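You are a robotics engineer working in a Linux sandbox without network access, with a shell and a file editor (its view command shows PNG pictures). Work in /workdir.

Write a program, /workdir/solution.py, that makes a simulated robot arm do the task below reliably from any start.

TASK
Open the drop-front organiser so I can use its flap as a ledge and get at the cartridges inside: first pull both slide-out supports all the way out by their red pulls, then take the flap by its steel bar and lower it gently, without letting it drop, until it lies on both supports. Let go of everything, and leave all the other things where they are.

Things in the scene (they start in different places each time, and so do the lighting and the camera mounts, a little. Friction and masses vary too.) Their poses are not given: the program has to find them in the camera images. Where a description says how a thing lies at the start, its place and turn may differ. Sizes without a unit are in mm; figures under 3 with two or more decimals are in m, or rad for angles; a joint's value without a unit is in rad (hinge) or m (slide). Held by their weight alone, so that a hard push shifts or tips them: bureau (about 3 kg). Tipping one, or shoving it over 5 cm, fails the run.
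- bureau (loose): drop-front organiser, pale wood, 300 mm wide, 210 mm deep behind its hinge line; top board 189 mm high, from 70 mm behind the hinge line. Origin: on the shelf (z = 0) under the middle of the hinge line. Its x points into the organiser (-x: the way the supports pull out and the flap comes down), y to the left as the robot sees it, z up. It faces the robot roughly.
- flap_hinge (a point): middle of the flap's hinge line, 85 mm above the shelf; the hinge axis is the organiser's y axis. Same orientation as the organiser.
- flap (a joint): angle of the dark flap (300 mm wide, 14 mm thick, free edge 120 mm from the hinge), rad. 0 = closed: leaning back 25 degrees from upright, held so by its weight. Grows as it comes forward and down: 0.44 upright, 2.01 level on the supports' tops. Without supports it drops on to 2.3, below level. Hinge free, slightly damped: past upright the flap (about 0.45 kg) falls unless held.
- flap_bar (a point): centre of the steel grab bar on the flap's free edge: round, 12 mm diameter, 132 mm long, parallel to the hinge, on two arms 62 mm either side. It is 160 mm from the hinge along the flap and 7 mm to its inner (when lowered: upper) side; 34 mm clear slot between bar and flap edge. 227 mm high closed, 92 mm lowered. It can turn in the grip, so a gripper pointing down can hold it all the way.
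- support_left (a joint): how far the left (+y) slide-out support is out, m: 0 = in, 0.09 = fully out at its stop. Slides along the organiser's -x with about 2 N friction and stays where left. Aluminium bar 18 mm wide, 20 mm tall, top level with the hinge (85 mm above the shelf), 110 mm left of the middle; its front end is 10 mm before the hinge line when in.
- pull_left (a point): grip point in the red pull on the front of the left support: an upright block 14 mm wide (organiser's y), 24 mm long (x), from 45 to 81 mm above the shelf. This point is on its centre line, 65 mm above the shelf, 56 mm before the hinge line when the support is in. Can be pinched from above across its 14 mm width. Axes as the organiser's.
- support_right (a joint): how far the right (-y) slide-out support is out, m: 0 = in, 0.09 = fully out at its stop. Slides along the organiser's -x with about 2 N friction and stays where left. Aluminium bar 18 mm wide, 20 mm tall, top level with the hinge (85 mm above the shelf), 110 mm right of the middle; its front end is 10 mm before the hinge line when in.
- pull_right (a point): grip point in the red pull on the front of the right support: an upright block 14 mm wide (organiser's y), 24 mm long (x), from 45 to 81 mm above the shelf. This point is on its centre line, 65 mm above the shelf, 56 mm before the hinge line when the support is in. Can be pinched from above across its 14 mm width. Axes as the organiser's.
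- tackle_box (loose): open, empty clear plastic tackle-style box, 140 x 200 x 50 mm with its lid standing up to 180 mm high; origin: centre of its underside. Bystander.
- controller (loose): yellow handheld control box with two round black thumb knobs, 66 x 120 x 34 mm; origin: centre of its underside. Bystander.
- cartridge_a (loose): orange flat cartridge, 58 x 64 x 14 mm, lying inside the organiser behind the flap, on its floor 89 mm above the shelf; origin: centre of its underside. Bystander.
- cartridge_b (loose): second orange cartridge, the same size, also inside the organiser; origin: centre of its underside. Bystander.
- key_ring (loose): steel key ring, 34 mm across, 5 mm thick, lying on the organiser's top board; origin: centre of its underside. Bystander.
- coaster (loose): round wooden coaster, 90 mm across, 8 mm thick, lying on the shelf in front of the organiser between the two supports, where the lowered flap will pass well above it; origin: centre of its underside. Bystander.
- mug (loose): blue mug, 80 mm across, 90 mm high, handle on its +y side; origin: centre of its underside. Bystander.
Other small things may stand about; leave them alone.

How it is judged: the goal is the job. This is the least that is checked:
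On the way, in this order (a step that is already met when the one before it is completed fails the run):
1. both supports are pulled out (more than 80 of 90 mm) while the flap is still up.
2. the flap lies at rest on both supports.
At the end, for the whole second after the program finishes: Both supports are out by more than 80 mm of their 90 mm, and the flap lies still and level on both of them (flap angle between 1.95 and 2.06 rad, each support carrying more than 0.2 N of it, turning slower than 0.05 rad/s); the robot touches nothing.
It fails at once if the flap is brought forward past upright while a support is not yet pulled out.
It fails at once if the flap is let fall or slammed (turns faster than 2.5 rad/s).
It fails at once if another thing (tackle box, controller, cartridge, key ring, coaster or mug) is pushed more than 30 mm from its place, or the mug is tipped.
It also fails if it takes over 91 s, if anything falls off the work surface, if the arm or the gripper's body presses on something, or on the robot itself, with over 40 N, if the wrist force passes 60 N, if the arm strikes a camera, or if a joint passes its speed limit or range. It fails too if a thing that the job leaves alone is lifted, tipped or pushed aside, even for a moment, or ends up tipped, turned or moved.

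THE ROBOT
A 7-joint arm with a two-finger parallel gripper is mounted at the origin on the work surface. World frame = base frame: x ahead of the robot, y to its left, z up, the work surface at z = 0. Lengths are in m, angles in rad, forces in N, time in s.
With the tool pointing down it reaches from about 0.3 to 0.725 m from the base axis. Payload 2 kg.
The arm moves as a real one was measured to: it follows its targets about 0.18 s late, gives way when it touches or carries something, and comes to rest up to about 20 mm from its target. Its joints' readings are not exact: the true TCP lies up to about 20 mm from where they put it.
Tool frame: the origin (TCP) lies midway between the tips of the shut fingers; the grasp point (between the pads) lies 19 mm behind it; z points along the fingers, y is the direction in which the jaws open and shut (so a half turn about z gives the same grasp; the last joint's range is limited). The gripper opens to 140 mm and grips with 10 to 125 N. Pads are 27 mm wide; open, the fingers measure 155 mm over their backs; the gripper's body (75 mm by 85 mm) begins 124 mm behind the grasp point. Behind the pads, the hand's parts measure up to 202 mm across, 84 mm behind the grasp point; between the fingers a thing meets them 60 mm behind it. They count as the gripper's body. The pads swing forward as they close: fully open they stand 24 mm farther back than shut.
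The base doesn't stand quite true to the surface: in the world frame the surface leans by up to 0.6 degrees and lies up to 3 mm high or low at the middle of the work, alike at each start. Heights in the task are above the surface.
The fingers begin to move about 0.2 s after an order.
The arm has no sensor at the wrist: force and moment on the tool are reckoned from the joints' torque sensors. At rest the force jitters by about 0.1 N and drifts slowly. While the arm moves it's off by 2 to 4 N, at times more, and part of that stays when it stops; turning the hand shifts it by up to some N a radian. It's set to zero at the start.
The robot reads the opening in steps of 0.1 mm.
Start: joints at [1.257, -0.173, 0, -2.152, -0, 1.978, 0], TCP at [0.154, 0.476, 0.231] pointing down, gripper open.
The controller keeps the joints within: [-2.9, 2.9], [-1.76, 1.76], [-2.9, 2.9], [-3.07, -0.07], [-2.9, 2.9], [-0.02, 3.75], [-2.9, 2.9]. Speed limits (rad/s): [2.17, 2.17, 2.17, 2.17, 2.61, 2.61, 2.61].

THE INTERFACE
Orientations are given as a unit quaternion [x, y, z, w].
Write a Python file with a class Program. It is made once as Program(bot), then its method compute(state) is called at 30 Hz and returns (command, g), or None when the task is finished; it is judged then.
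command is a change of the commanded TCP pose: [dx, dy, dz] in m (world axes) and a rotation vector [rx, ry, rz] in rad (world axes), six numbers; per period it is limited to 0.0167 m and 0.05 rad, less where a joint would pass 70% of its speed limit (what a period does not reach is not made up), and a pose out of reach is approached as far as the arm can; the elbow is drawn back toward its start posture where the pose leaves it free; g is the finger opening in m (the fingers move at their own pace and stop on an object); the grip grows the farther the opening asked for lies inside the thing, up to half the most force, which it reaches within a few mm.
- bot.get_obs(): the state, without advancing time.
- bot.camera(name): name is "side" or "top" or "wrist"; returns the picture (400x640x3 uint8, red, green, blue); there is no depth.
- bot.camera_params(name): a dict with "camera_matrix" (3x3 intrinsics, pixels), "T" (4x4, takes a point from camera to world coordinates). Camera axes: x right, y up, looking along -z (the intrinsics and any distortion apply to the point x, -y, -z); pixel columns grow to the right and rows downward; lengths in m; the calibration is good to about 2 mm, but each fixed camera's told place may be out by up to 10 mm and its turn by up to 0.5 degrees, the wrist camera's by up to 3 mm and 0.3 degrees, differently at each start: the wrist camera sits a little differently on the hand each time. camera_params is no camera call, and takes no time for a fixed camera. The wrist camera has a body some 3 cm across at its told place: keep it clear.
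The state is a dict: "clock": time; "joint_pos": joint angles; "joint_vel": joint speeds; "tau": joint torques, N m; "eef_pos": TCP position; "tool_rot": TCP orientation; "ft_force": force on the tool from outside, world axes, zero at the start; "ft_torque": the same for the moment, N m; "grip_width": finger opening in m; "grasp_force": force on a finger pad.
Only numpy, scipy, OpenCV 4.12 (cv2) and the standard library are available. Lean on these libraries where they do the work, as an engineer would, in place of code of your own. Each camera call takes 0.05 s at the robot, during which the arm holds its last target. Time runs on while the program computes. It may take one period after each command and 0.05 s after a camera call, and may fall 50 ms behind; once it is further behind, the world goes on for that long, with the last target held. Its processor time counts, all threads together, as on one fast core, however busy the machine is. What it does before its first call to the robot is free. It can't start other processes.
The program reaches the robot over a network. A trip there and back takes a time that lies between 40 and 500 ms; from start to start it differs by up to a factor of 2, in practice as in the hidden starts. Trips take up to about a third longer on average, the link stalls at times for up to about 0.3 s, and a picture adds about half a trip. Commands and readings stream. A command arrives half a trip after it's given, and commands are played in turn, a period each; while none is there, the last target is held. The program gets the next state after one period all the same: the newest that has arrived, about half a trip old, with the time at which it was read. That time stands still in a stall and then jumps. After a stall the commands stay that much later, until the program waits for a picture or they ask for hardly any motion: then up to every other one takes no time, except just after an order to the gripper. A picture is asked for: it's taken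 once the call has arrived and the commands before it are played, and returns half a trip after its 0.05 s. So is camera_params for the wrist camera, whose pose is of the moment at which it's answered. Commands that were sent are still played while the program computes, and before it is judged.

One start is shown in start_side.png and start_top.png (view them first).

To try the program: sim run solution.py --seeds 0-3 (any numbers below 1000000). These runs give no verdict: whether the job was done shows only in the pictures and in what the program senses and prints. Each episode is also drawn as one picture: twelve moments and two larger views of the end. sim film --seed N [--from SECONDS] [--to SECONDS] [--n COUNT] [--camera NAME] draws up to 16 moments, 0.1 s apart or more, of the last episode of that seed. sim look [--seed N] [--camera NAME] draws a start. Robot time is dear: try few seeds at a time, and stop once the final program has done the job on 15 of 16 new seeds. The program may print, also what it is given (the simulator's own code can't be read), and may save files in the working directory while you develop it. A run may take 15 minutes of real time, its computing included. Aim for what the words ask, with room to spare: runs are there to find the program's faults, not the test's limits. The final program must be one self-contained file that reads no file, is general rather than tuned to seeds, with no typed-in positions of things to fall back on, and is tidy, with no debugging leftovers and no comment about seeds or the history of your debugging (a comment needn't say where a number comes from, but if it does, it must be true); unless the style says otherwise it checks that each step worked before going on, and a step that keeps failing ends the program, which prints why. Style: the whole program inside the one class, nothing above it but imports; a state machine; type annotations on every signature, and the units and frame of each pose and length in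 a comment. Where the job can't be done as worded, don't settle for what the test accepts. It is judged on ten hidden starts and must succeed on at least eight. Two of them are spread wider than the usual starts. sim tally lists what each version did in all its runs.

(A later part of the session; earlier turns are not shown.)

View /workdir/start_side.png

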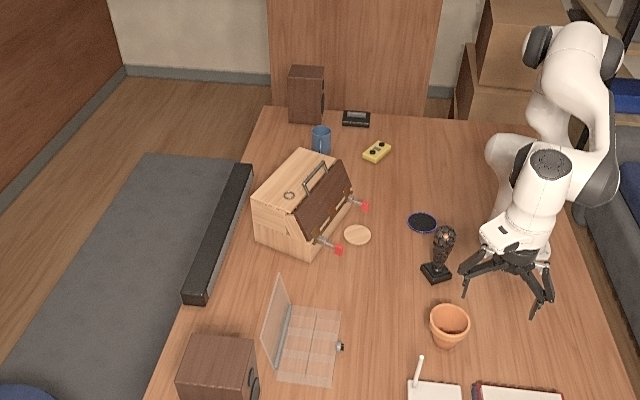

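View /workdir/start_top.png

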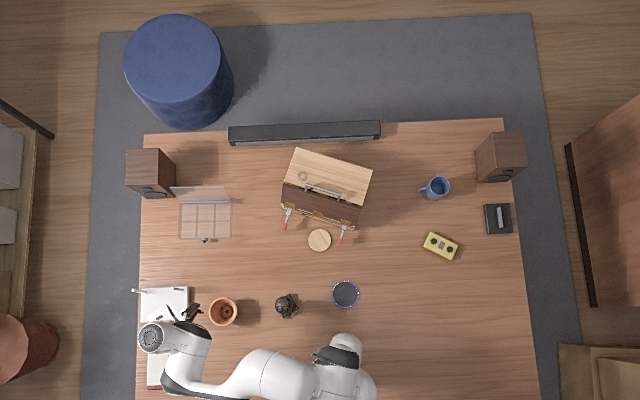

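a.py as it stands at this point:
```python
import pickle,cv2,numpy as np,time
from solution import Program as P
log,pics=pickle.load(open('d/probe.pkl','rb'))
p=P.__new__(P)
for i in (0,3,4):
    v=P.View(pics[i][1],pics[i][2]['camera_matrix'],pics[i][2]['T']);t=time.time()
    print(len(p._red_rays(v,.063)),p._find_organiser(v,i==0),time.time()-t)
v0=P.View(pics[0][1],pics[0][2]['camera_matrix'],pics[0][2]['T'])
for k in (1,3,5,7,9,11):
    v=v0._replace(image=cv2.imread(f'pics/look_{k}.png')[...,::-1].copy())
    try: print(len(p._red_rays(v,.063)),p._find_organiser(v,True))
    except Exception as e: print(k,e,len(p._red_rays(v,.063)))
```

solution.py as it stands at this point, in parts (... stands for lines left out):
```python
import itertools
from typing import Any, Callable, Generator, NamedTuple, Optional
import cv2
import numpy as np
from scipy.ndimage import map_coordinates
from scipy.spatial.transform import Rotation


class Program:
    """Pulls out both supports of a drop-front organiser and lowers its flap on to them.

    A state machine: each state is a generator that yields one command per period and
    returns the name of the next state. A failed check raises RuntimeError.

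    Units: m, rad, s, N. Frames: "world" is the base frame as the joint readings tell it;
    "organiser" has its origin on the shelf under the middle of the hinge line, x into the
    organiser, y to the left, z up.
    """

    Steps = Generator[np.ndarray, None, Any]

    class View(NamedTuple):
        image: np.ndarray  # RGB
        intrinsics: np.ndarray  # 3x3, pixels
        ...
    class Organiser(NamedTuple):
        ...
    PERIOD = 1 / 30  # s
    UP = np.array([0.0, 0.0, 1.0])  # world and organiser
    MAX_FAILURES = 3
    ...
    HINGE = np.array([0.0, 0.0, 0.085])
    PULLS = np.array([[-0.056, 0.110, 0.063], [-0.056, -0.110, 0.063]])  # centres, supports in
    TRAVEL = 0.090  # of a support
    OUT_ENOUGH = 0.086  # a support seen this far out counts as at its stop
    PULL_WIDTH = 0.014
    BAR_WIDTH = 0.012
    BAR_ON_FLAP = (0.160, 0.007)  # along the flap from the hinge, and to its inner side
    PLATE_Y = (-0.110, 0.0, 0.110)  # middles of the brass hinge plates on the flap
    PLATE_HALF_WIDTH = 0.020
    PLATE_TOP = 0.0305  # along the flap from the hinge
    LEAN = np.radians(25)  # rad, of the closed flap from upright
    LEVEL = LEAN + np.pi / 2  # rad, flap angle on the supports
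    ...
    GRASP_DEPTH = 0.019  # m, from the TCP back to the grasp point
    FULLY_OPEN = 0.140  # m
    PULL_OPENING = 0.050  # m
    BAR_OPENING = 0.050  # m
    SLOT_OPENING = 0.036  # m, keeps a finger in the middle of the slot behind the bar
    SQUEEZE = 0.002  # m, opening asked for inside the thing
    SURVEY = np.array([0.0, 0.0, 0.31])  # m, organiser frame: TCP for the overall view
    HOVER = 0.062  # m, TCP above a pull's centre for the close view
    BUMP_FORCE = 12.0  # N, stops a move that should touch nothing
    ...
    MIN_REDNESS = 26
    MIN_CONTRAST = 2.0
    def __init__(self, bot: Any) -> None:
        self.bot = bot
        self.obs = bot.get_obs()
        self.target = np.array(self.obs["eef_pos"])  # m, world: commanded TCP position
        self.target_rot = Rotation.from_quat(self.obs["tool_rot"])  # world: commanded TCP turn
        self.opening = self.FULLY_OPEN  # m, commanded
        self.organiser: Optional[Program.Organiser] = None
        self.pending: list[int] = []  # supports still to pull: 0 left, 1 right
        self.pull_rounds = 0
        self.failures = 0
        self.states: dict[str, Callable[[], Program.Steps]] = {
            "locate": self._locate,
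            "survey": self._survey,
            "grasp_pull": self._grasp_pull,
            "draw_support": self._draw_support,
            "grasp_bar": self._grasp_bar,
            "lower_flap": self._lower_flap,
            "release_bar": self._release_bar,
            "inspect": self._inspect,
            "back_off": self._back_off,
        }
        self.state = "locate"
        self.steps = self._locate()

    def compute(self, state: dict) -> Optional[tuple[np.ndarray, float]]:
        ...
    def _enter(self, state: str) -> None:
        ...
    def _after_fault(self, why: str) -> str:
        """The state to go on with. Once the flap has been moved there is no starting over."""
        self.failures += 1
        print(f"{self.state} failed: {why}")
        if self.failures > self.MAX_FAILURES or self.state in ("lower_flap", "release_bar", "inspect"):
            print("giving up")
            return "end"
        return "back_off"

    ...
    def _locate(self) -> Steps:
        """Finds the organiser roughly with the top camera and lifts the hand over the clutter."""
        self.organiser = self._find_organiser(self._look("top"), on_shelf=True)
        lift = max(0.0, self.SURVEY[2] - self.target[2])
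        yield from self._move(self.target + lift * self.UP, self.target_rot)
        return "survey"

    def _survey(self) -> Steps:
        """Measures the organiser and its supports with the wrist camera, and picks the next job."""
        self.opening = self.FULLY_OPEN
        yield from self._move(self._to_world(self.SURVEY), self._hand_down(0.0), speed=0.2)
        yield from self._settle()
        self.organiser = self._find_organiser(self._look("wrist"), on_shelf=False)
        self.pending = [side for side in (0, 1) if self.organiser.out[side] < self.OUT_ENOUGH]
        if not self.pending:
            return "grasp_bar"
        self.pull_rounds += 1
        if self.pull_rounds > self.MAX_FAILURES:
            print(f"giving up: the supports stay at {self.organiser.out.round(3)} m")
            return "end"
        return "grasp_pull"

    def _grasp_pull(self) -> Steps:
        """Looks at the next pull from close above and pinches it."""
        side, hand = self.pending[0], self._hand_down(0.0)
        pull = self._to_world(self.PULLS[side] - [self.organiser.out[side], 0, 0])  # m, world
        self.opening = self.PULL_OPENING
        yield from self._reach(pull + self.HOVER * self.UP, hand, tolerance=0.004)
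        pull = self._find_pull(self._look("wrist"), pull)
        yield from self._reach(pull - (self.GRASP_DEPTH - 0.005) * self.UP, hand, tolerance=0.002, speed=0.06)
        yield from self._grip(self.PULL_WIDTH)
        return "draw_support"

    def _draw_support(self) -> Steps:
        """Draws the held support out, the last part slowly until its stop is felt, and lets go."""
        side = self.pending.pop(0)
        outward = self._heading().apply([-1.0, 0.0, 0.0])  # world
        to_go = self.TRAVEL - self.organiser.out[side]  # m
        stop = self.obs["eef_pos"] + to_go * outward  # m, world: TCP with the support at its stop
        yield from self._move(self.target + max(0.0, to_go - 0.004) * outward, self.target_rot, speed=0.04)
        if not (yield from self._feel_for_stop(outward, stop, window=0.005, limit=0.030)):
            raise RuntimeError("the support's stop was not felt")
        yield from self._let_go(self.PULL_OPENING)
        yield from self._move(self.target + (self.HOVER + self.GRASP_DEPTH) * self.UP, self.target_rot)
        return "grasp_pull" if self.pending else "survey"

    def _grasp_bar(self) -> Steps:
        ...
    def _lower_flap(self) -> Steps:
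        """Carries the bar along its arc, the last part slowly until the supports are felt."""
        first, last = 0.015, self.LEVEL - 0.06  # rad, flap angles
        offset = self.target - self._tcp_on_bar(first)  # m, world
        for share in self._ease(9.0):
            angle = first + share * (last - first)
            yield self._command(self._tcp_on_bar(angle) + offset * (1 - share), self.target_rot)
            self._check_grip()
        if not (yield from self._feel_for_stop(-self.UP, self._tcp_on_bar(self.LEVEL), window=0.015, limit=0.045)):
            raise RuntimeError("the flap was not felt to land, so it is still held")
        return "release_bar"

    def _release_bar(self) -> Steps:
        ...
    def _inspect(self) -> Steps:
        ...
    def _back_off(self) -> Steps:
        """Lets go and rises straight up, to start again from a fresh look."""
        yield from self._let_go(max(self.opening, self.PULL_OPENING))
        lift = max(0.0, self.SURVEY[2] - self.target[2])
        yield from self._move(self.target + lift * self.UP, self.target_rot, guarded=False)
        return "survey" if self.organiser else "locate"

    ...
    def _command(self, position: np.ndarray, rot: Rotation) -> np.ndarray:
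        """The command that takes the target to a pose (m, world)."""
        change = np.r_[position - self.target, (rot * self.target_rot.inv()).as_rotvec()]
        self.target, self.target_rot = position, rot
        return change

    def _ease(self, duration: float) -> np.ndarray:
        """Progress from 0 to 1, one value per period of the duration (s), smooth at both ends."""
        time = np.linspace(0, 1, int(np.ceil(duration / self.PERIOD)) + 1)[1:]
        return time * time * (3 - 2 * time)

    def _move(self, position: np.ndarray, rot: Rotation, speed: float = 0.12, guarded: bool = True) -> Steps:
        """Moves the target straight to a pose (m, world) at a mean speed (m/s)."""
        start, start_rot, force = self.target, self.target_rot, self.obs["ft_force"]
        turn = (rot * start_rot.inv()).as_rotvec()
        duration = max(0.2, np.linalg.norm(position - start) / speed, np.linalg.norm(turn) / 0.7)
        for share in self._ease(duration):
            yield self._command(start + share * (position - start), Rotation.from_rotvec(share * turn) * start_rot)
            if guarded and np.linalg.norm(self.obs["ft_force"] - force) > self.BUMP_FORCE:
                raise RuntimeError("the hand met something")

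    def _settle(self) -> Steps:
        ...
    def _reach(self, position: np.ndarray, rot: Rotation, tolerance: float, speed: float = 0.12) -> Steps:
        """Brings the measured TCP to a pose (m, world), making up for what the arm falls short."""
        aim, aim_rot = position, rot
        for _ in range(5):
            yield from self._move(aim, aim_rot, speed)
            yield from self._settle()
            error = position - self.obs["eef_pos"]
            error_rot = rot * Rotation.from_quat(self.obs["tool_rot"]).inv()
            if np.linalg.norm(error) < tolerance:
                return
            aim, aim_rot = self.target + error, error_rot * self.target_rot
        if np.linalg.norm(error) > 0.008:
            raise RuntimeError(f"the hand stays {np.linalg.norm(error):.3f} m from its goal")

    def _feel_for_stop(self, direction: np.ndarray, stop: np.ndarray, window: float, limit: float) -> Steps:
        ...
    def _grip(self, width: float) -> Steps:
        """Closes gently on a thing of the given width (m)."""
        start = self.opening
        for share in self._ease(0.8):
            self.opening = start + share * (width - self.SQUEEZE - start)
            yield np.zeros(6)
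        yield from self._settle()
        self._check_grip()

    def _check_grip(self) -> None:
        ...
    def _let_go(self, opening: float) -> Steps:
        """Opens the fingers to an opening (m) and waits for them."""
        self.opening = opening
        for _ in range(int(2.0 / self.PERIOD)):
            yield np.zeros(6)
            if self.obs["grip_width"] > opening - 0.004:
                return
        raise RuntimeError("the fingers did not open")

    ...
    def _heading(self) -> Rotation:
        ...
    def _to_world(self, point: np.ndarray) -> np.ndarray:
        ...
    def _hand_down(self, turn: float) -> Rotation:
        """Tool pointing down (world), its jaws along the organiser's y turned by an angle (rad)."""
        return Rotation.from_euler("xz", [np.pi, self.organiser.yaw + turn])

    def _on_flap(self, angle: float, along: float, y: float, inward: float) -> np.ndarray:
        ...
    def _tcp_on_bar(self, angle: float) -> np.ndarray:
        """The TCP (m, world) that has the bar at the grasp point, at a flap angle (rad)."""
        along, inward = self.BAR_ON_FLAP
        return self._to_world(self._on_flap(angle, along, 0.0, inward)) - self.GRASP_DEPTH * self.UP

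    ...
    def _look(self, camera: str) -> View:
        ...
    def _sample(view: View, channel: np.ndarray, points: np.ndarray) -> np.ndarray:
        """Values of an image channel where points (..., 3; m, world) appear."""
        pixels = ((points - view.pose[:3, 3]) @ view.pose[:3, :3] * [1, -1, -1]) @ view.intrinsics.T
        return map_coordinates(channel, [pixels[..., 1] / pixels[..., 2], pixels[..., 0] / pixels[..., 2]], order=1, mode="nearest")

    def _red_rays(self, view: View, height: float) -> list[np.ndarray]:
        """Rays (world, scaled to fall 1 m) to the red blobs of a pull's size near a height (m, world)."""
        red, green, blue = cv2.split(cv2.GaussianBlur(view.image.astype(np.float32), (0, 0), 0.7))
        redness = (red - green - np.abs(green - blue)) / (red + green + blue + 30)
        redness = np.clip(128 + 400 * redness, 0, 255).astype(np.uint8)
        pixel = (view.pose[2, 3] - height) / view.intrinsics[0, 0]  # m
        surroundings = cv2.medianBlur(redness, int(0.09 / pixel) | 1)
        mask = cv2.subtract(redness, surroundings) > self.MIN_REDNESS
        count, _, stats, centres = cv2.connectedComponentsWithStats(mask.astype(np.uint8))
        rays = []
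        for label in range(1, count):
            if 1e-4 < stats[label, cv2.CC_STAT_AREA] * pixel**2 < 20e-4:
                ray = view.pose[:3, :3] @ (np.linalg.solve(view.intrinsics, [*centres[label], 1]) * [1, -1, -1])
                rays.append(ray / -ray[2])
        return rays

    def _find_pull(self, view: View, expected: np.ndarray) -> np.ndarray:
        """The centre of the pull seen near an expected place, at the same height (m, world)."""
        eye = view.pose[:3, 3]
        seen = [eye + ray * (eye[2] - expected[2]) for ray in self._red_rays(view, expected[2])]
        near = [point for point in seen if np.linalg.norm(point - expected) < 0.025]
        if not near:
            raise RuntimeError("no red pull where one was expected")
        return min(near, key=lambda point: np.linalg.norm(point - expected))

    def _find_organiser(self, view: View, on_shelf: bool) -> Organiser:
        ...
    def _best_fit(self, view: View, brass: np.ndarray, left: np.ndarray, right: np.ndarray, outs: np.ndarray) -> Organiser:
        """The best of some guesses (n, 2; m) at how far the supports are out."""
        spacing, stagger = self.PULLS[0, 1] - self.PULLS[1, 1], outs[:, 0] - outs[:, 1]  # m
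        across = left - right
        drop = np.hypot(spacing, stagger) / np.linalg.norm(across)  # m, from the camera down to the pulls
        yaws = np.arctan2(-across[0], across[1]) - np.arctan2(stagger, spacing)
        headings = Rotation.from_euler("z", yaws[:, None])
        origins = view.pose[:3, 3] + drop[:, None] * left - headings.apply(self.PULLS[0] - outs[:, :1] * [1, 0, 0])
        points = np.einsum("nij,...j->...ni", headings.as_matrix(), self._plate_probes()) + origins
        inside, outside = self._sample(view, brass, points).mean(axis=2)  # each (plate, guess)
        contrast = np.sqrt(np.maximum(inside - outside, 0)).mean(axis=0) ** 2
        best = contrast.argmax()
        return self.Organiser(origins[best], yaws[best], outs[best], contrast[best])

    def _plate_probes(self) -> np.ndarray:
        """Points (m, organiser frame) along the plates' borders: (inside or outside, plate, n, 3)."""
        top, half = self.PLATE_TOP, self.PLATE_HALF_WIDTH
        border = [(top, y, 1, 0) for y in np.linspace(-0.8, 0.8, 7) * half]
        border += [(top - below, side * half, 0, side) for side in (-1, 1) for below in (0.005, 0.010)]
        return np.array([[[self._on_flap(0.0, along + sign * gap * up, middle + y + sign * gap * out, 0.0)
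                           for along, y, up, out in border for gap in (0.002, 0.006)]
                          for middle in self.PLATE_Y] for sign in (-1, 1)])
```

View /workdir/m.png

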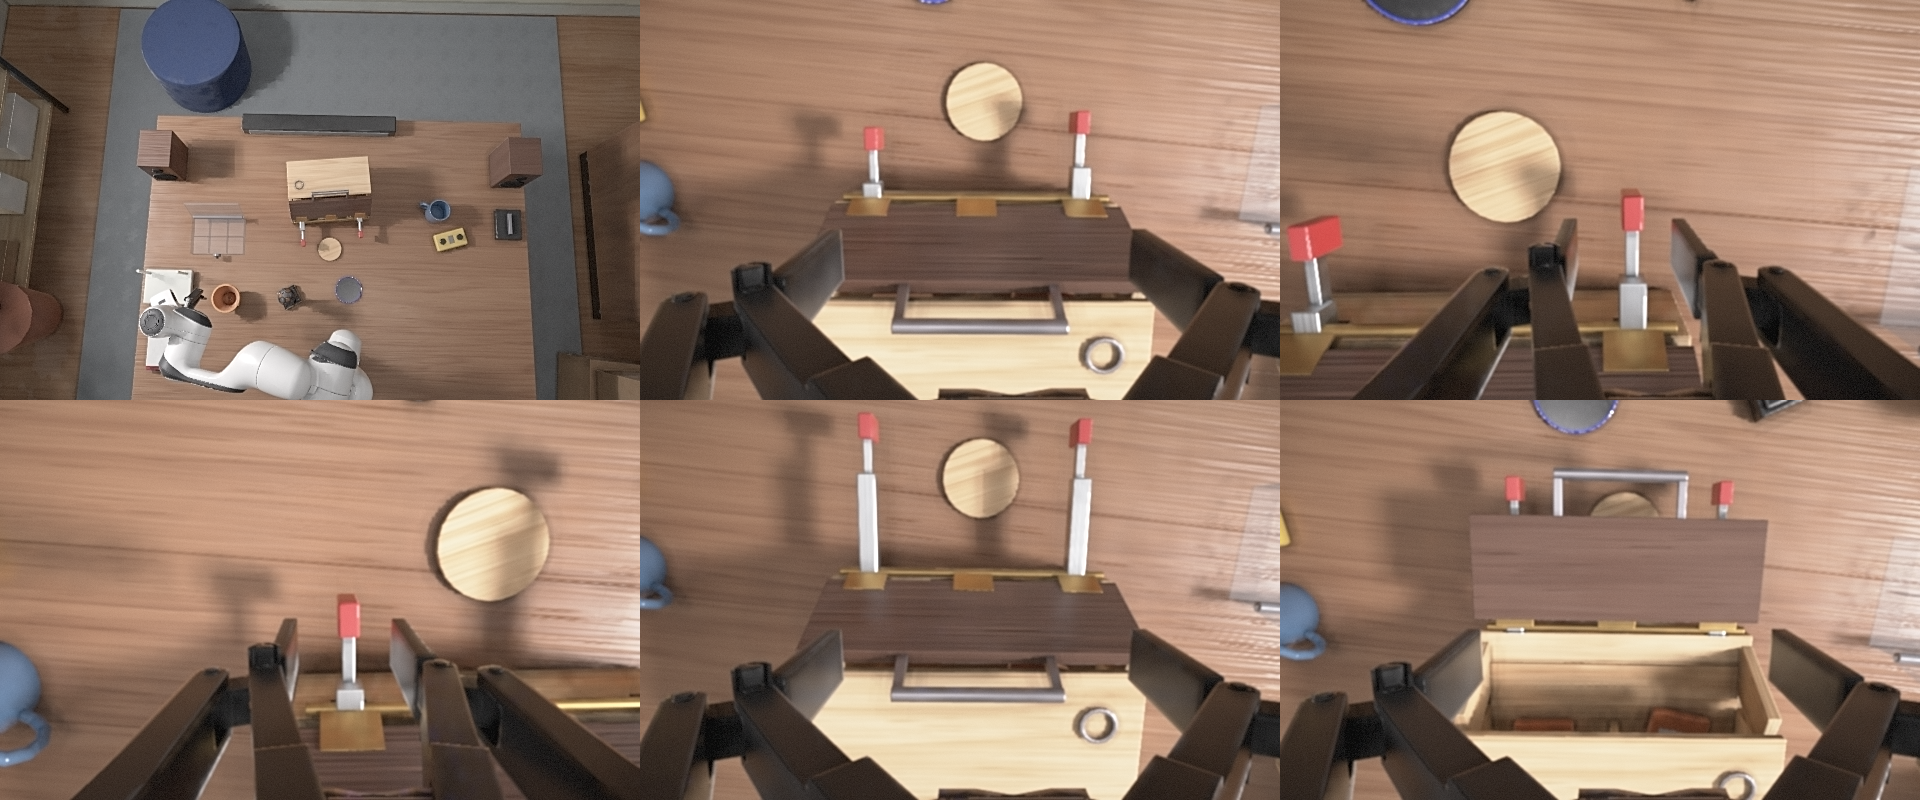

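```bash
cd /workdir; cat > solution.py <<'E'
import itertools
from typing import Any, Callable, Generator, NamedTuple, Optional

import cv2
import numpy as np
from scipy.ndimage import map_coordinates
from scipy.spatial.transform import Rotation


class Program:
    """Pulls out both supports of a drop-front organiser and lowers its flap on to them.

    A state machine: each state is a generator that yields one command per period and
    returns the name of the next state. A failed check raises RuntimeError.

    Units: m, rad, s, N. Frames: "world" is the base frame as the joint readings tell it;
    "organiser" has its origin on the shelf under the middle of the hinge line, x into the
    organiser, y to the left, z up.
    """

    Steps = Generator[np.ndarray, None, Any]

    class View(NamedTuple):
        image: np.ndarray  # RGB
        intrinsics: np.ndarray  # 3x3, pixels
        pose: np.ndarray  # 4x4, camera to world, m

    class Organiser(NamedTuple):
        origin: np.ndarray  # m, world
        yaw: float  # rad about world z
        out: np.ndarray  # m, how far the left and the right support are out
        contrast: float  # of the hinge plates against the flap: the quality of the fit

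    PERIOD = 1 / 30  # s
    UP = np.array([0.0, 0.0, 1.0])  # world and organiser
    MAX_RETRIES = 3

    # The organiser (m, organiser frame).
    HINGE = np.array([0.0, 0.0, 0.085])
    PULLS = np.array([[-0.056, 0.110, 0.063], [-0.056, -0.110, 0.063]])  # centres, supports in
    TRAVEL = 0.090  # of a support
    OUT_ENOUGH = 0.086  # a support seen this far out counts as at its stop
    PULL_WIDTH = 0.014
    BAR_WIDTH = 0.012
    BAR_ON_FLAP = (0.160, 0.007)  # along the flap from the hinge, and to its inner side
    PLATE_Y = (-0.110, 0.0, 0.110)  # middles of the brass hinge plates on the flap
    PLATE_HALF_WIDTH = 0.020
    PLATE_TOP = 0.0305  # along the flap from the hinge
    LEAN = np.radians(25)  # rad, of the closed flap from upright
    AJAR = 0.015  # rad, flap angle at which the bar is gripped, so as not to press the flap shut
    LEVEL = LEAN + np.pi / 2  # rad, flap angle on the supports

    # The hand.
    GRASP_DEPTH = 0.019  # m, from the TCP back to the grasp point
    FULLY_OPEN = 0.140  # m
    APPROACH_OPENING = 0.050  # m
    SLOT_OPENING = 0.036  # m, keeps the inner finger clear of both the bar and the flap's edge
    SQUEEZE = 0.002  # m, how far inside a held thing the opening asked for lies
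    SURVEY_HEIGHT = 0.310  # m, organiser frame: TCP for the overall view
    HOVER_HEIGHT = 0.125  # m, organiser frame: TCP for the close view of a pull
    BUMP_FORCE = 15.0  # N, a change that stops a move

    # Vision.
    MIN_REDNESS = 26  # of a pull over its surroundings
    MIN_CONTRAST = {"top": 1.0, "wrist": 4.0}  # of the hinge plates

    def __init__(self, bot: Any) -> None:
        self.bot = bot
        self.obs = bot.get_obs()
        self.target = np.array(self.obs["eef_pos"])  # m, world: commanded TCP position
        self.target_rot = Rotation.from_quat(self.obs["tool_rot"])  # world: commanded TCP orientation
        self.opening = self.FULLY_OPEN  # m, commanded
        self.organiser: Optional[Program.Organiser] = None
        self.drift = np.zeros((2, 3))  # m, world: each pull in its close view minus in the survey
        self.pending: list[int] = []  # supports still to pull: 0 left, 1 right
        self.pull_rounds = 0
        self.failures = 0
        self.states: dict[str, Callable[[], Program.Steps]] = {
            "locate": self._locate,
            "survey": self._survey,
            "grasp_pull": self._grasp_pull,
            "draw_support": self._draw_support,
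            "grasp_bar": self._grasp_bar,
            "lower_flap": self._lower_flap,
            "release_bar": self._release_bar,
            "inspect": self._inspect,
            "back_off": self._back_off,
        }
        self.state = "locate"
        self.steps = self._locate()

    def compute(self, state: dict) -> Optional[tuple[np.ndarray, float]]:
        self.obs = state
        while self.state != "end":
            try:
                return next(self.steps), self.opening
            except StopIteration as finished:
                self._enter(finished.value)
            except RuntimeError as fault:
                self._enter(self._after_fault(str(fault)))
        return None

    def _enter(self, state: str) -> None:
        self.state = state
        if state != "end":
            self.steps = self.states[state]()

    def _after_fault(self, why: str) -> str:
        """The state to go on with. Once the flap has been moved there is no starting over."""
        self.failures += 1
        print(f"{self.state} failed: {why}")
        if self.failures > self.MAX_RETRIES or self.state in ("lower_flap", "release_bar", "inspect"):
            print("giving up")
            return "end"
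        return "back_off"

    # ---------------------------------------------------------------- states

    def _locate(self) -> Steps:
        """Finds the organiser roughly with the top camera and lifts the hand over the clutter."""
        self.organiser = self._find_organiser("top")
        yield from self._rise_to(self.SURVEY_HEIGHT)
        return "survey"

    def _survey(self) -> Steps:
        """Measures the organiser and its supports with the wrist camera, and picks the next job."""
        yield from self._overlook(-0.3 * self.organiser.out.max())
        self.organiser = self._find_organiser("wrist")
        self.pending = [side for side in (0, 1) if self.organiser.out[side] < self.OUT_ENOUGH]
        if not self.pending:
            return "grasp_bar"
        self.pull_rounds += 1
        if self.pull_rounds > self.MAX_RETRIES:
            print(f"giving up: the supports stay at {self.organiser.out.round(3)} m")
            return "end"
        return "grasp_pull"

    def _grasp_pull(self) -> Steps:
        """Looks at the next pull from close above and pinches it."""
        side, hand = self.pending[0], self._hand_down(0.0)
        expected = self._pull_centre(side)  # m, world
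        self.opening = self.APPROACH_OPENING
        yield from self._move(expected + (self.HOVER_HEIGHT - self.PULLS[side, 2]) * self.UP, hand)
        yield from self._settle()
        pull = self._find_pull(self._look("wrist"), expected)  # m, world
        self.drift[side] = pull - expected
        grasp = pull + 0.005 * self.UP  # m, world: keeps the fingertips within the pull's height
        yield from self._reach(grasp - self.GRASP_DEPTH * self.UP, hand, speed=0.06, tolerance=(0.005, 0.002, 0.004))
        yield from self._grip(self.PULL_WIDTH)
        return "draw_support"

    def _draw_support(self) -> Steps:
        """Draws the held support out, the last part slowly until its stop is felt, and lets go."""
        side = self.pending.pop(0)
        outward = self._heading().apply([-1.0, 0.0, 0.0])  # world
        stroke = (self.TRAVEL - self.organiser.out[side]) * outward  # m, world
        stop = self.obs["eef_pos"] + stroke  # m, world: TCP with the support at its stop
        yield from self._move(self.target + stroke - 0.002 * outward, self.target_rot, speed=0.04)
        # Felt or not, the next survey checks how far the support came.
        yield from self._feel_for_stop(outward, stop, early=0.004, late=0.003, press=2.0)
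        self.organiser.out[side] = self.TRAVEL
        yield from self._move(self.target - 0.005 * outward, self.target_rot)
        yield from self._let_go(self.APPROACH_OPENING)
        yield from self._rise_to(self.HOVER_HEIGHT + 0.01)
        return "grasp_pull" if self.pending else "survey"

    def _grasp_bar(self) -> Steps:
        """Takes the middle of the bar from above."""
        hand = self._hand_down(np.pi / 2)
        tcp = self._tcp_on_bar(self.AJAR)  # m, world
        self.opening = self.APPROACH_OPENING
        yield from self._reach(tcp + 0.05 * self.UP, hand, speed=0.12, tolerance=(0.007, 0.015, 0.015))
        yield from self._reach(tcp, hand, speed=0.05, tolerance=(0.003, 0.006, 0.003))
        yield from self._grip(self.BAR_WIDTH)
        return "lower_flap"

    def _lower_flap(self) -> Steps:
        """Carries the bar along its arc, the last part slowly until the supports are felt."""
        last = self.LEVEL - 0.08  # rad, flap angle
        lead = self.target - self._tcp_on_bar(self.AJAR)  # m, world: left over from reaching the bar
        give = np.zeros(3)  # m, world: how far the path has yielded to the hinge
        rest_force = self.obs["ft_force"]
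        for share in self._ease(8.0):
            angle = self.AJAR + share * (last - self.AJAR)
            yield self._command(self._tcp_on_bar(angle) + lead * (1 - share) + give, self.target_rot)
            self._check_grip(self.BAR_WIDTH)
            force = self.obs["ft_force"] - rest_force
            if np.linalg.norm(force) > 1.5 * self.BUMP_FORCE:
                raise RuntimeError("the flap is blocked, and is still held")
            # Along the flap and along the hinge, yield by 1 mm/s for each N beyond 4 N.
            axes = (self._heading() * self._flap_turn(angle)).apply([[0, 0, 1], [0, 1, 0]])
            strain = axes @ force
            give += 0.001 * self.PERIOD * (strain - strain.clip(-4.0, 4.0)) @ axes
        landed = yield from self._feel_for_stop(-self.UP, self._tcp_on_bar(self.LEVEL), early=0.010, late=0.025, press=3.5)
        if not landed:
            raise RuntimeError("the flap was not felt to land, and is still held")
        return "release_bar"

    def _release_bar(self) -> Steps:
        """Opens as far as the slot behind the bar allows and draws the fingers up out of it."""
        yield from self._let_go(self.SLOT_OPENING)
        yield from self._move(self.target + 0.08 * self.UP, self.target_rot, speed=0.06)
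        return "inspect"

    def _inspect(self) -> Steps:
        """Checks from above that both pulls are still out and that the flap covers both supports."""
        yield from self._overlook(-0.06)
        view = self._look("wrist")
        for side in (0, 1):
            self._find_pull(view, self._pull_centre(side))
            if self._support_shows(view, side):
                raise RuntimeError("the flap does not cover the supports")
        print("done: the flap lies on both supports")
        return "end"

    def _back_off(self) -> Steps:
        """Lets go and rises straight up, to start again from a fresh look."""
        yield from self._let_go(max(self.opening, self.APPROACH_OPENING))
        if self.organiser is None:
            return "locate"
        yield from self._rise_to(self.SURVEY_HEIGHT)
        return "survey"

    # ---------------------------------------------------------------- motion

    def _command(self, position: np.ndarray, rot: Rotation) -> np.ndarray:
        """The command that takes the target to a pose (m, world)."""
        change = np.r_[position - self.target, (rot * self.target_rot.inv()).as_rotvec()]
        self.target, self.target_rot = position, rot
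        return change

    def _ease(self, duration: float) -> np.ndarray:
        """Progress from 0 to 1, one value per period of the duration (s), smooth at both ends."""
        time = np.linspace(0, 1, int(np.ceil(duration / self.PERIOD)) + 1)[1:]
        return time * time * (3 - 2 * time)

    def _move(self, position: np.ndarray, rot: Rotation, speed: float = 0.14, guarded: bool = True) -> Steps:
        """Moves the target straight to a pose (m, world) at a mean speed (m/s)."""
        start, start_rot, force = self.target, self.target_rot, self.obs["ft_force"]
        turn = (rot * start_rot.inv()).as_rotvec()
        duration = max(0.2, np.linalg.norm(position - start) / speed, np.linalg.norm(turn) / 0.7)
        for share in self._ease(duration):
            yield self._command(start + share * (position - start), Rotation.from_rotvec(share * turn) * start_rot)
            if guarded and np.linalg.norm(self.obs["ft_force"] - force) > self.BUMP_FORCE:
                raise RuntimeError("the hand met something")

    def _rise_to(self, height: float) -> Steps:
        """Moves straight up to at least a height (m, organiser frame)."""
        lift = max(0.0, self.organiser.origin[2] + height - self.target[2])
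        yield from self._move(self.target + lift * self.UP, self.target_rot, guarded=False)

    def _overlook(self, x: float) -> Steps:
        """Rests the open hand high over a place x (m, organiser frame), higher after each failure."""
        self.opening = self.FULLY_OPEN
        tcp = self._to_world(np.array([x, 0.0, self.SURVEY_HEIGHT + 0.02 * self.failures]))  # m, world
        yield from self._move(tcp, self._hand_down(0.0), speed=0.18)
        yield from self._settle()

    def _settle(self) -> Steps:
        """Waits until all commands are played and the TCP is at rest."""
        self.bot.camera_params("wrist")  # answered only after the commands before it
        yield np.zeros(6)
        start = self.obs["clock"]
        since, place = start + 0.15, self.obs["eef_pos"]  # s; m, world
        while self.obs["clock"] < min(since + 0.2, start + 1.5):
            yield np.zeros(6)
            if np.linalg.norm(self.obs["eef_pos"] - place) > 0.0006:
                since, place = max(since, self.obs["clock"]), self.obs["eef_pos"]

    def _reach(self, position: np.ndarray, rot: Rotation, speed: float, tolerance: tuple[float, float, float]) -> Steps:
        """Brings the measured TCP to a pose (m, world) within a tolerance (m, organiser axes).

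        The arm comes to rest off its target, so the target is shifted by what is missing.
        """
        aim, aim_rot = position, rot
        for _ in range(4):
            yield from self._move(aim, aim_rot, speed)
            yield from self._settle()
            error = position - self.obs["eef_pos"]  # m, world
            excess = np.abs(self._heading().inv().apply(error)) - tolerance  # m, organiser axes
            if excess.max() < 0:
                return
            aim = self.target + error
            aim_rot = rot * Rotation.from_quat(self.obs["tool_rot"]).inv() * self.target_rot
        if excess.max() > 0.005:
            raise RuntimeError(f"the hand stays {np.linalg.norm(error):.3f} m from its goal")

    def _feel_for_stop(self, direction: np.ndarray, stop: np.ndarray, early: float, late: float, press: float) -> Steps:
        """Creeps along a direction (world) and returns whether the hand was stopped.

        The TCP is expected to stop from early (m) before to late (m) past stop (m, world).
        There a standstill while the force grows by press (N) counts; anywhere, a hard push does.
        """
        speed = 0.008  # m/s
        history = []  # s; m past the stop; N against the direction
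        for _ in range(int(7.0 / self.PERIOD)):
            yield self._command(self.target + speed * self.PERIOD * direction, self.target_rot)
            history.append((self.obs["clock"], (self.obs["eef_pos"] - stop) @ direction, -self.obs["ft_force"] @ direction))
            clock, place, force = np.array(history).T
            before = np.searchsorted(clock, clock[-1] - 0.6) - 1
            standstill = before >= 0 and place[-1] > -early and place[-1] - place[before] < 0.002
            pushed = force[-1] - np.median(force[: max(1, before)])
            if pushed > (press if standstill else press + 4.0):
                return True
            if place[-1] > late:
                break
        return False

    def _grip(self, width: float) -> Steps:
        """Closes gently on a thing of the given width (m)."""
        start = self.opening
        for share in self._ease(0.8):
            self.opening = start + share * (width - self.SQUEEZE - start)
            yield np.zeros(6)
        yield from self._settle()
        for _ in range(int(1.0 / self.PERIOD)):
            if self.obs["grasp_force"] > 8.0:
                break
            yield np.zeros(6)
        self._check_grip(width)

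    def _check_grip(self, width: float) -> None:
        """Fails unless the fingers hold a thing of the given width (m)."""
        if self.obs["grasp_force"] < 2.0 or abs(self.obs["grip_width"] - width) > 0.005:
            raise RuntimeError(f"no grip: {self.obs['grasp_force']:.0f} N at {self.obs['grip_width']:.3f} m")

    def _let_go(self, opening: float) -> Steps:
        """Opens the fingers to an opening (m) and waits for them."""
        self.opening = opening
        for _ in range(int(2.0 / self.PERIOD)):
            yield np.zeros(6)
            if self.obs["grip_width"] > opening - 0.004:
                return
        raise RuntimeError("the fingers did not open")

    # ---------------------------------------------------------------- geometry

    def _heading(self) -> Rotation:
        """From the organiser's axes to the world's."""
        return Rotation.from_euler("z", self.organiser.yaw)

    def _to_world(self, points: np.ndarray) -> np.ndarray:
        """Points (m) from the organiser frame to the world."""
        return self.organiser.origin + self._heading().apply(points)

    def _hand_down(self, turn: float) -> Rotation:
        """Tool pointing down (world), its jaws along the organiser's y turned by an angle (rad)."""
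        return Rotation.from_euler("xz", [np.pi, self.organiser.yaw + turn])

    def _pull_centre(self, side: int) -> np.ndarray:
        """Where a pull is believed to be (m, world)."""
        return self._to_world(self.PULLS[side] - [self.organiser.out[side], 0, 0])

    def _flap_turn(self, angle: float) -> Rotation:
        """From the flap's axes (x to its inner side, z along it) to the organiser's, at a flap angle (rad)."""
        return Rotation.from_euler("y", self.LEAN - angle)

    def _tcp_on_bar(self, angle: float) -> np.ndarray:
        """The TCP (m, world) that has the bar at the grasp point, at a flap angle (rad)."""
        along, inward = self.BAR_ON_FLAP
        tcp = self.HINGE + self._flap_turn(angle).apply([inward, 0.0, along]) - self.GRASP_DEPTH * self.UP  # m, organiser
        # The joint readings' error changes as the hand comes down; the pulls showed by how much.
        share = np.interp(tcp[2], [self.HOVER_HEIGHT, self.SURVEY_HEIGHT], [1.0, 0.0])
        return self._to_world(tcp) + share * self.drift.mean(axis=0)

    # ---------------------------------------------------------------- vision

    def _look(self, camera: str) -> View:
        image = self.bot.camera(camera)
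        params = self.bot.camera_params(camera)
        return self.View(image, np.array(params["camera_matrix"]), np.array(params["T"]))

    @staticmethod
    def _lab(view: View) -> np.ndarray:
        """The picture in Lab colours, slightly smoothed."""
        return cv2.GaussianBlur(cv2.cvtColor(view.image.astype(np.float32) / 255, cv2.COLOR_RGB2Lab), (0, 0), 0.7)

    @staticmethod
    def _sample(view: View, channel: np.ndarray, points: np.ndarray) -> np.ndarray:
        """Values of an image channel where points (..., 3; m, world) appear."""
        seen = ((points - view.pose[:3, 3]) @ view.pose[:3, :3] * [1, -1, -1]) @ view.intrinsics.T
        return map_coordinates(channel, [seen[..., 1] / seen[..., 2], seen[..., 0] / seen[..., 2]], order=1, mode="nearest")

    def _red_rays(self, view: View, height: float) -> list[np.ndarray]:
        """Rays (world, scaled to fall 1 m) to the red blobs of a pull's size near a height (m, world)."""
        red, green, blue = cv2.split(cv2.GaussianBlur(view.image.astype(np.float32), (0, 0), 0.7))
        redness = (red - green - np.abs(green - blue)) / (red + green + blue + 30)
        redness = np.clip(128 + 400 * redness, 0, 255).astype(np.uint8)
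        pixel = (view.pose[2, 3] - height) / view.intrinsics[0, 0]  # m, a pixel's size at that height
        surroundings = cv2.medianBlur(redness, int(0.09 / pixel) | 1)
        mask = cv2.subtract(redness, surroundings) > self.MIN_REDNESS
        _, _, stats, centres = cv2.connectedComponentsWithStats(mask.astype(np.uint8))
        rays = []
        for area, centre in zip(stats[1:, cv2.CC_STAT_AREA] * pixel**2, centres[1:]):
            if 1e-4 < area < 20e-4:  # m^2
                ray = view.pose[:3, :3] @ (np.linalg.solve(view.intrinsics, [*centre, 1]) * [1, -1, -1])
                rays.append(ray / -ray[2])
        return rays

    def _find_pull(self, view: View, expected: np.ndarray) -> np.ndarray:
        """The centre of the pull seen near an expected place, at the same height (m, world)."""
        eye = view.pose[:3, 3]  # m, world
        seen = [eye + ray * (eye[2] - expected[2]) for ray in self._red_rays(view, expected[2])]
        near = [point for point in seen if np.linalg.norm(point - expected) < 0.025]
        if not near:
            raise RuntimeError("no red pull where one was expected")
        return min(near, key=lambda point: np.linalg.norm(point - expected))

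    def _find_organiser(self, camera: str) -> Organiser:
        """Tries each pair of red blobs as the pulls and keeps the fit that best shows the hinge plates."""
        view = self._look(camera)
        eye, height = view.pose[:3, 3], self.PULLS[0, 2]  # m, world
        lab = self._lab(view)
        brass = lab[..., 2] + 0.3 * lab[..., 0]  # yellow and bright
        fits = []
        for left, right in itertools.permutations(self._red_rays(view, height), 2):
            places = eye + np.array([left, right]) * (eye[2] - height)  # m, world
            across, middle = places[0] - places[1], places.mean(axis=0)
            faces_robot = np.cross(middle, across)[2] > 0.4 * np.linalg.norm(middle) * np.linalg.norm(across)
            if faces_robot and 0.19 < np.linalg.norm(across) < 0.27 and 0.25 < np.linalg.norm(middle) < 0.75:
                out = np.full(2, self.TRAVEL / 2)  # m
                for span, count in ((0.054, 37), (0.003, 13)):  # m, a coarse grid and then a fine one
                    guesses = out + list(itertools.product(np.linspace(-span, span, count), repeat=2))
                    fit = self._best_fit(view, brass, left, right, guesses)
                    out = fit.out
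                fits.append(fit)
        best = max(fits, key=lambda fit: fit.contrast, default=None)
        if best is None or best.contrast < self.MIN_CONTRAST[camera]:
            raise RuntimeError(f"the {camera} camera does not show the organiser")
        if camera == "top":  # too far off to tell the height: put the origin on the shelf
            return best._replace(origin=eye + (best.origin - eye) * eye[2] / (eye[2] - best.origin[2]))
        return best

    def _best_fit(self, view: View, brass: np.ndarray, left: np.ndarray, right: np.ndarray, outs: np.ndarray) -> Organiser:
        """The best of some guesses (n, 2; m) at how far the supports are out.

        With the rays (world) to the two pulls, each guess fixes the organiser's whole pose.
        """
        spacing, stagger = self.PULLS[0, 1] - self.PULLS[1, 1], outs[:, 0] - outs[:, 1]  # m
        across = left - right
        drop = np.hypot(spacing, stagger) / np.linalg.norm(across)  # m, from the camera down to the pulls
        yaws = np.arctan2(-across[0], across[1]) - np.arctan2(stagger, spacing)
        headings = Rotation.from_euler("z", yaws[:, None])
        origins = view.pose[:3, 3] + drop[:, None] * left - headings.apply(self.PULLS[0] - outs[:, :1] * [1, 0, 0])
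        points = np.einsum("nij,...j->...ni", headings.as_matrix(), self._plate_probes()) + origins  # m, world
        inside, outside = self._sample(view, brass, points).mean(axis=2)  # each (plate, guess)
        contrast = np.sqrt(np.maximum(inside - outside, 0)).mean(axis=0) ** 2  # favours seeing all three plates
        best = contrast.argmax()
        return self.Organiser(origins[best], yaws[best], outs[best], contrast[best])

    def _plate_probes(self) -> np.ndarray:
        """Points (m, organiser frame) along the plates' borders: (inside or outside, plate, n, 3)."""
        top, half = self.PLATE_TOP, self.PLATE_HALF_WIDTH
        # Each a border point and its outward normal, in the flap's axes.
        border = [((0, y, top), (0, 0, 1)) for y in np.linspace(-0.8, 0.8, 7) * half]
        border += [((0, side * half, top - below), (0, side, 0)) for side in (-1, 1) for below in (0.005, 0.010)]
        probes = np.array([[[point + sign * gap * normal + [0, middle, 0]
                             for point, normal in np.array(border) for gap in (0.002, 0.006)]
                            for middle in self.PLATE_Y] for sign in (-1, 1)])
        return self.HINGE + probes @ self._flap_turn(0.0).as_matrix().T

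    def _support_shows(self, view: View, side: int) -> bool:
        """Whether a drawn-out support stands out in colour from what lies to both sides of it."""
        lines = np.array([[[x, self.PULLS[side, 1] + aside, self.HINGE[2]] for x in np.linspace(-0.09, -0.03, 15)]
                          for aside in (0.0, -0.022, 0.022)])  # m, organiser frame
        points = self._to_world(lines.reshape(-1, 3)).reshape(lines.shape)
        colours = np.array([np.median(self._sample(view, channel, points), axis=1) for channel in cv2.split(self._lab(view))]).T
        return bool(np.linalg.norm(colours[1:] - colours[0], axis=1).min() > 10.0)
E
for s in $(seq 7 36); do sim look --seed $s --camera top; done | tail -1
cat > a.py <<'E'
import pickle,cv2,numpy as np,time
from solution import Program as P
log,pics=pickle.load(open('d/probe.pkl','rb'))
p=P.__new__(P)
v0=P.View(pics[0][1],pics[0][2]['camera_matrix'],pics[0][2]['T'])
ims=[]
for s,k in list(zip(range(1,7),(1,3,5,7,9,11)))+list(zip(range(7,37),range(14,44))):
    v=v0._replace(image=cv2.imread(f'pics/look_{k}.png')[...,::-1].copy());p._look=lambda c:v
    im=v.image[...,::-1].copy()
    try:
        o=p.organiser=p._find_organiser('top');print(s,len(p._red_rays(v,.063)),o.origin.round(3),'r %.3f az %.0f yaw %.0f'%(np.hypot(*o.origin[:2]),np.degrees(np.arctan2(o.origin[1],o.origin[0])),np.degrees(o.yaw)),o.out.round(3),o.contrast.round(1))
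        for q in ([0,.15,.085],[0,-.15,.085],[.21,.15,.189],[.21,-.15,.189]):
            c=((p._to_world(np.array(q))-v.pose[:3,3])@v.pose[:3,:3]*[1,-1,-1])@v.intrinsics.T;cv2.circle(im,(int(c[0]/c[2]),int(c[1]/c[2])),2,(0,255,0),-1)
    except Exception as e: print(s,e,len(p._red_rays(v,.063)))
    ims.append(im[110:330,170:470])
cv2.imwrite('m.png',np.vstack([np.hstack(ims[i:i+6]) for i in range(0,36,6)]))
L,V=pickle.load(open('d/227218.pkl','rb'));p.organiser=P.Organiser(*L[-1][4])
print([[p._support_shows(P.View(*V[i][2]),s) for s in (0,1)] for i in (4,5)])
E
python3 a.py
```

View /workdir/m.png

```text
picture: /workdir/pics/look_43.png
1 5 [0.595 0.01  0.   ] r 0.595 az 1 yaw 12 [0.022 0.016] 5.4
2 5 [ 0.561 -0.098  0.   ] r 0.569 az -10 yaw -36 [0.022 0.017] 6.3
3 4 [0.516 0.013 0.   ] r 0.516 az 1 yaw 5 [0.023 0.006] 5.3
4 6 [ 0.603 -0.07   0.   ] r 0.608 az -7 yaw -10 [0.016 0.008] 5.6
5 4 [0.533 0.127 0.   ] r 0.548 az 13 yaw 3 [0.014 0.01 ] 6.5
6 3 [0.538 0.051 0.   ] r 0.540 az 5 yaw 1 [0.022 0.013] 2.9
7 4 [0.525 0.014 0.   ] r 0.526 az 2 yaw 2 [0.008 0.018] 4.6
8 5 [0.487 0.226 0.   ] r 0.537 az 25 yaw 34 [0.011 0.004] 5.1
9 9 [ 0.558 -0.066  0.   ] r 0.562 az -7 yaw 13 [0.02  0.008] 5.2
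10 5 [ 0.605 -0.122  0.   ] r 0.617 az -11 yaw -19 [0.014 0.006] 6.7
11 5 [ 0.52  -0.035  0.   ] r 0.521 az -4 yaw -17 [0.023 0.014] 5.6
12 5 [0.506 0.137 0.   ] r 0.524 az 15 yaw -5 [0.007 0.005] 6.8
13 3 [0.607 0.049 0.   ] r 0.609 az 5 yaw 15 [0.014 0.013] 5.0
14 7 [ 0.562 -0.095  0.   ] r 0.570 az -10 yaw 16 [0.018 0.024] 6.1
15 4 [0.591 0.06  0.   ] r 0.594 az 6 yaw -16 [0.01 0.01] 5.0
16 5 [0.49  0.023 0.   ] r 0.490 az 3 yaw 5 [0.022 0.006] 5.5
17 2 [ 0.513 -0.115  0.   ] r 0.526 az -13 yaw -24 [0.006 0.017] 4.4
18 4 [0.551 0.11  0.   ] r 0.562 az 11 yaw -22 [0.022 0.01 ] 6.5
19 3 [ 0.498  0.004 -0.   ] r 0.498 az 0 yaw -3 [0.022 0.013] 5.8
20 7 [0.542 0.098 0.   ] r 0.551 az 10 yaw -9 [0.016 0.02 ] 5.7
21 2 [0.514 0.133 0.   ] r 0.531 az 14 yaw 17 [0.013 0.016] 3.8
22 6 [ 0.538 -0.031  0.   ] r 0.539 az -3 yaw 16 [0.02  0.024] 5.8
23 5 [0.54  0.146 0.   ] r 0.560 az 15 yaw -0 [0.023 0.014] 5.0
24 4 [0.514 0.05  0.   ] r 0.516 az 6 yaw -6 [0.023 0.01 ] 3.6
25 5 [0.517 0.012 0.   ] r 0.518 az 1 yaw -14 [0.02  0.001] 4.8
26 5 [ 0.519 -0.161  0.   ] r 0.544 az -17 yaw 8 [0.017 0.018] 5.2
27 7 [ 0.593 -0.014  0.   ] r 0.594 az -1 yaw -25 [0.002 0.022] 5.5
28 5 [0.529 0.151 0.   ] r 0.550 az 16 yaw 11 [0.01  0.005] 5.3
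29 7 [0.52  0.069 0.   ] r 0.524 az 8 yaw 23 [0.002 0.015] 7.1
30 3 [ 0.545 -0.093  0.   ] r 0.552 az -10 yaw 17 [0.01 0.01] 4.1
31 6 [ 0.609 -0.182  0.   ] r 0.636 az -17 yaw 15 [0.005 0.015] 5.0
32 8 [0.565 0.077 0.   ] r 0.571 az 8 yaw 18 [0.024 0.017] 5.4
33 6 [ 0.577 -0.079  0.   ] r 0.583 az -8 yaw -3 [0.007 0.014] 5.3
34 2 [0.579 0.209 0.   ] r 0.615 az 20 yaw -7 [0.014 0.01 ] 5.1
35 2 [ 0.499 -0.101  0.   ] r 0.509 az -11 yaw -8 [0.01  0.005] 3.4
36 3 [ 0.571 -0.01   0.   ] r 0.571 az -1 yaw -12 [0.016 0.003] 3.4
[[True, True], [False, False]]
```

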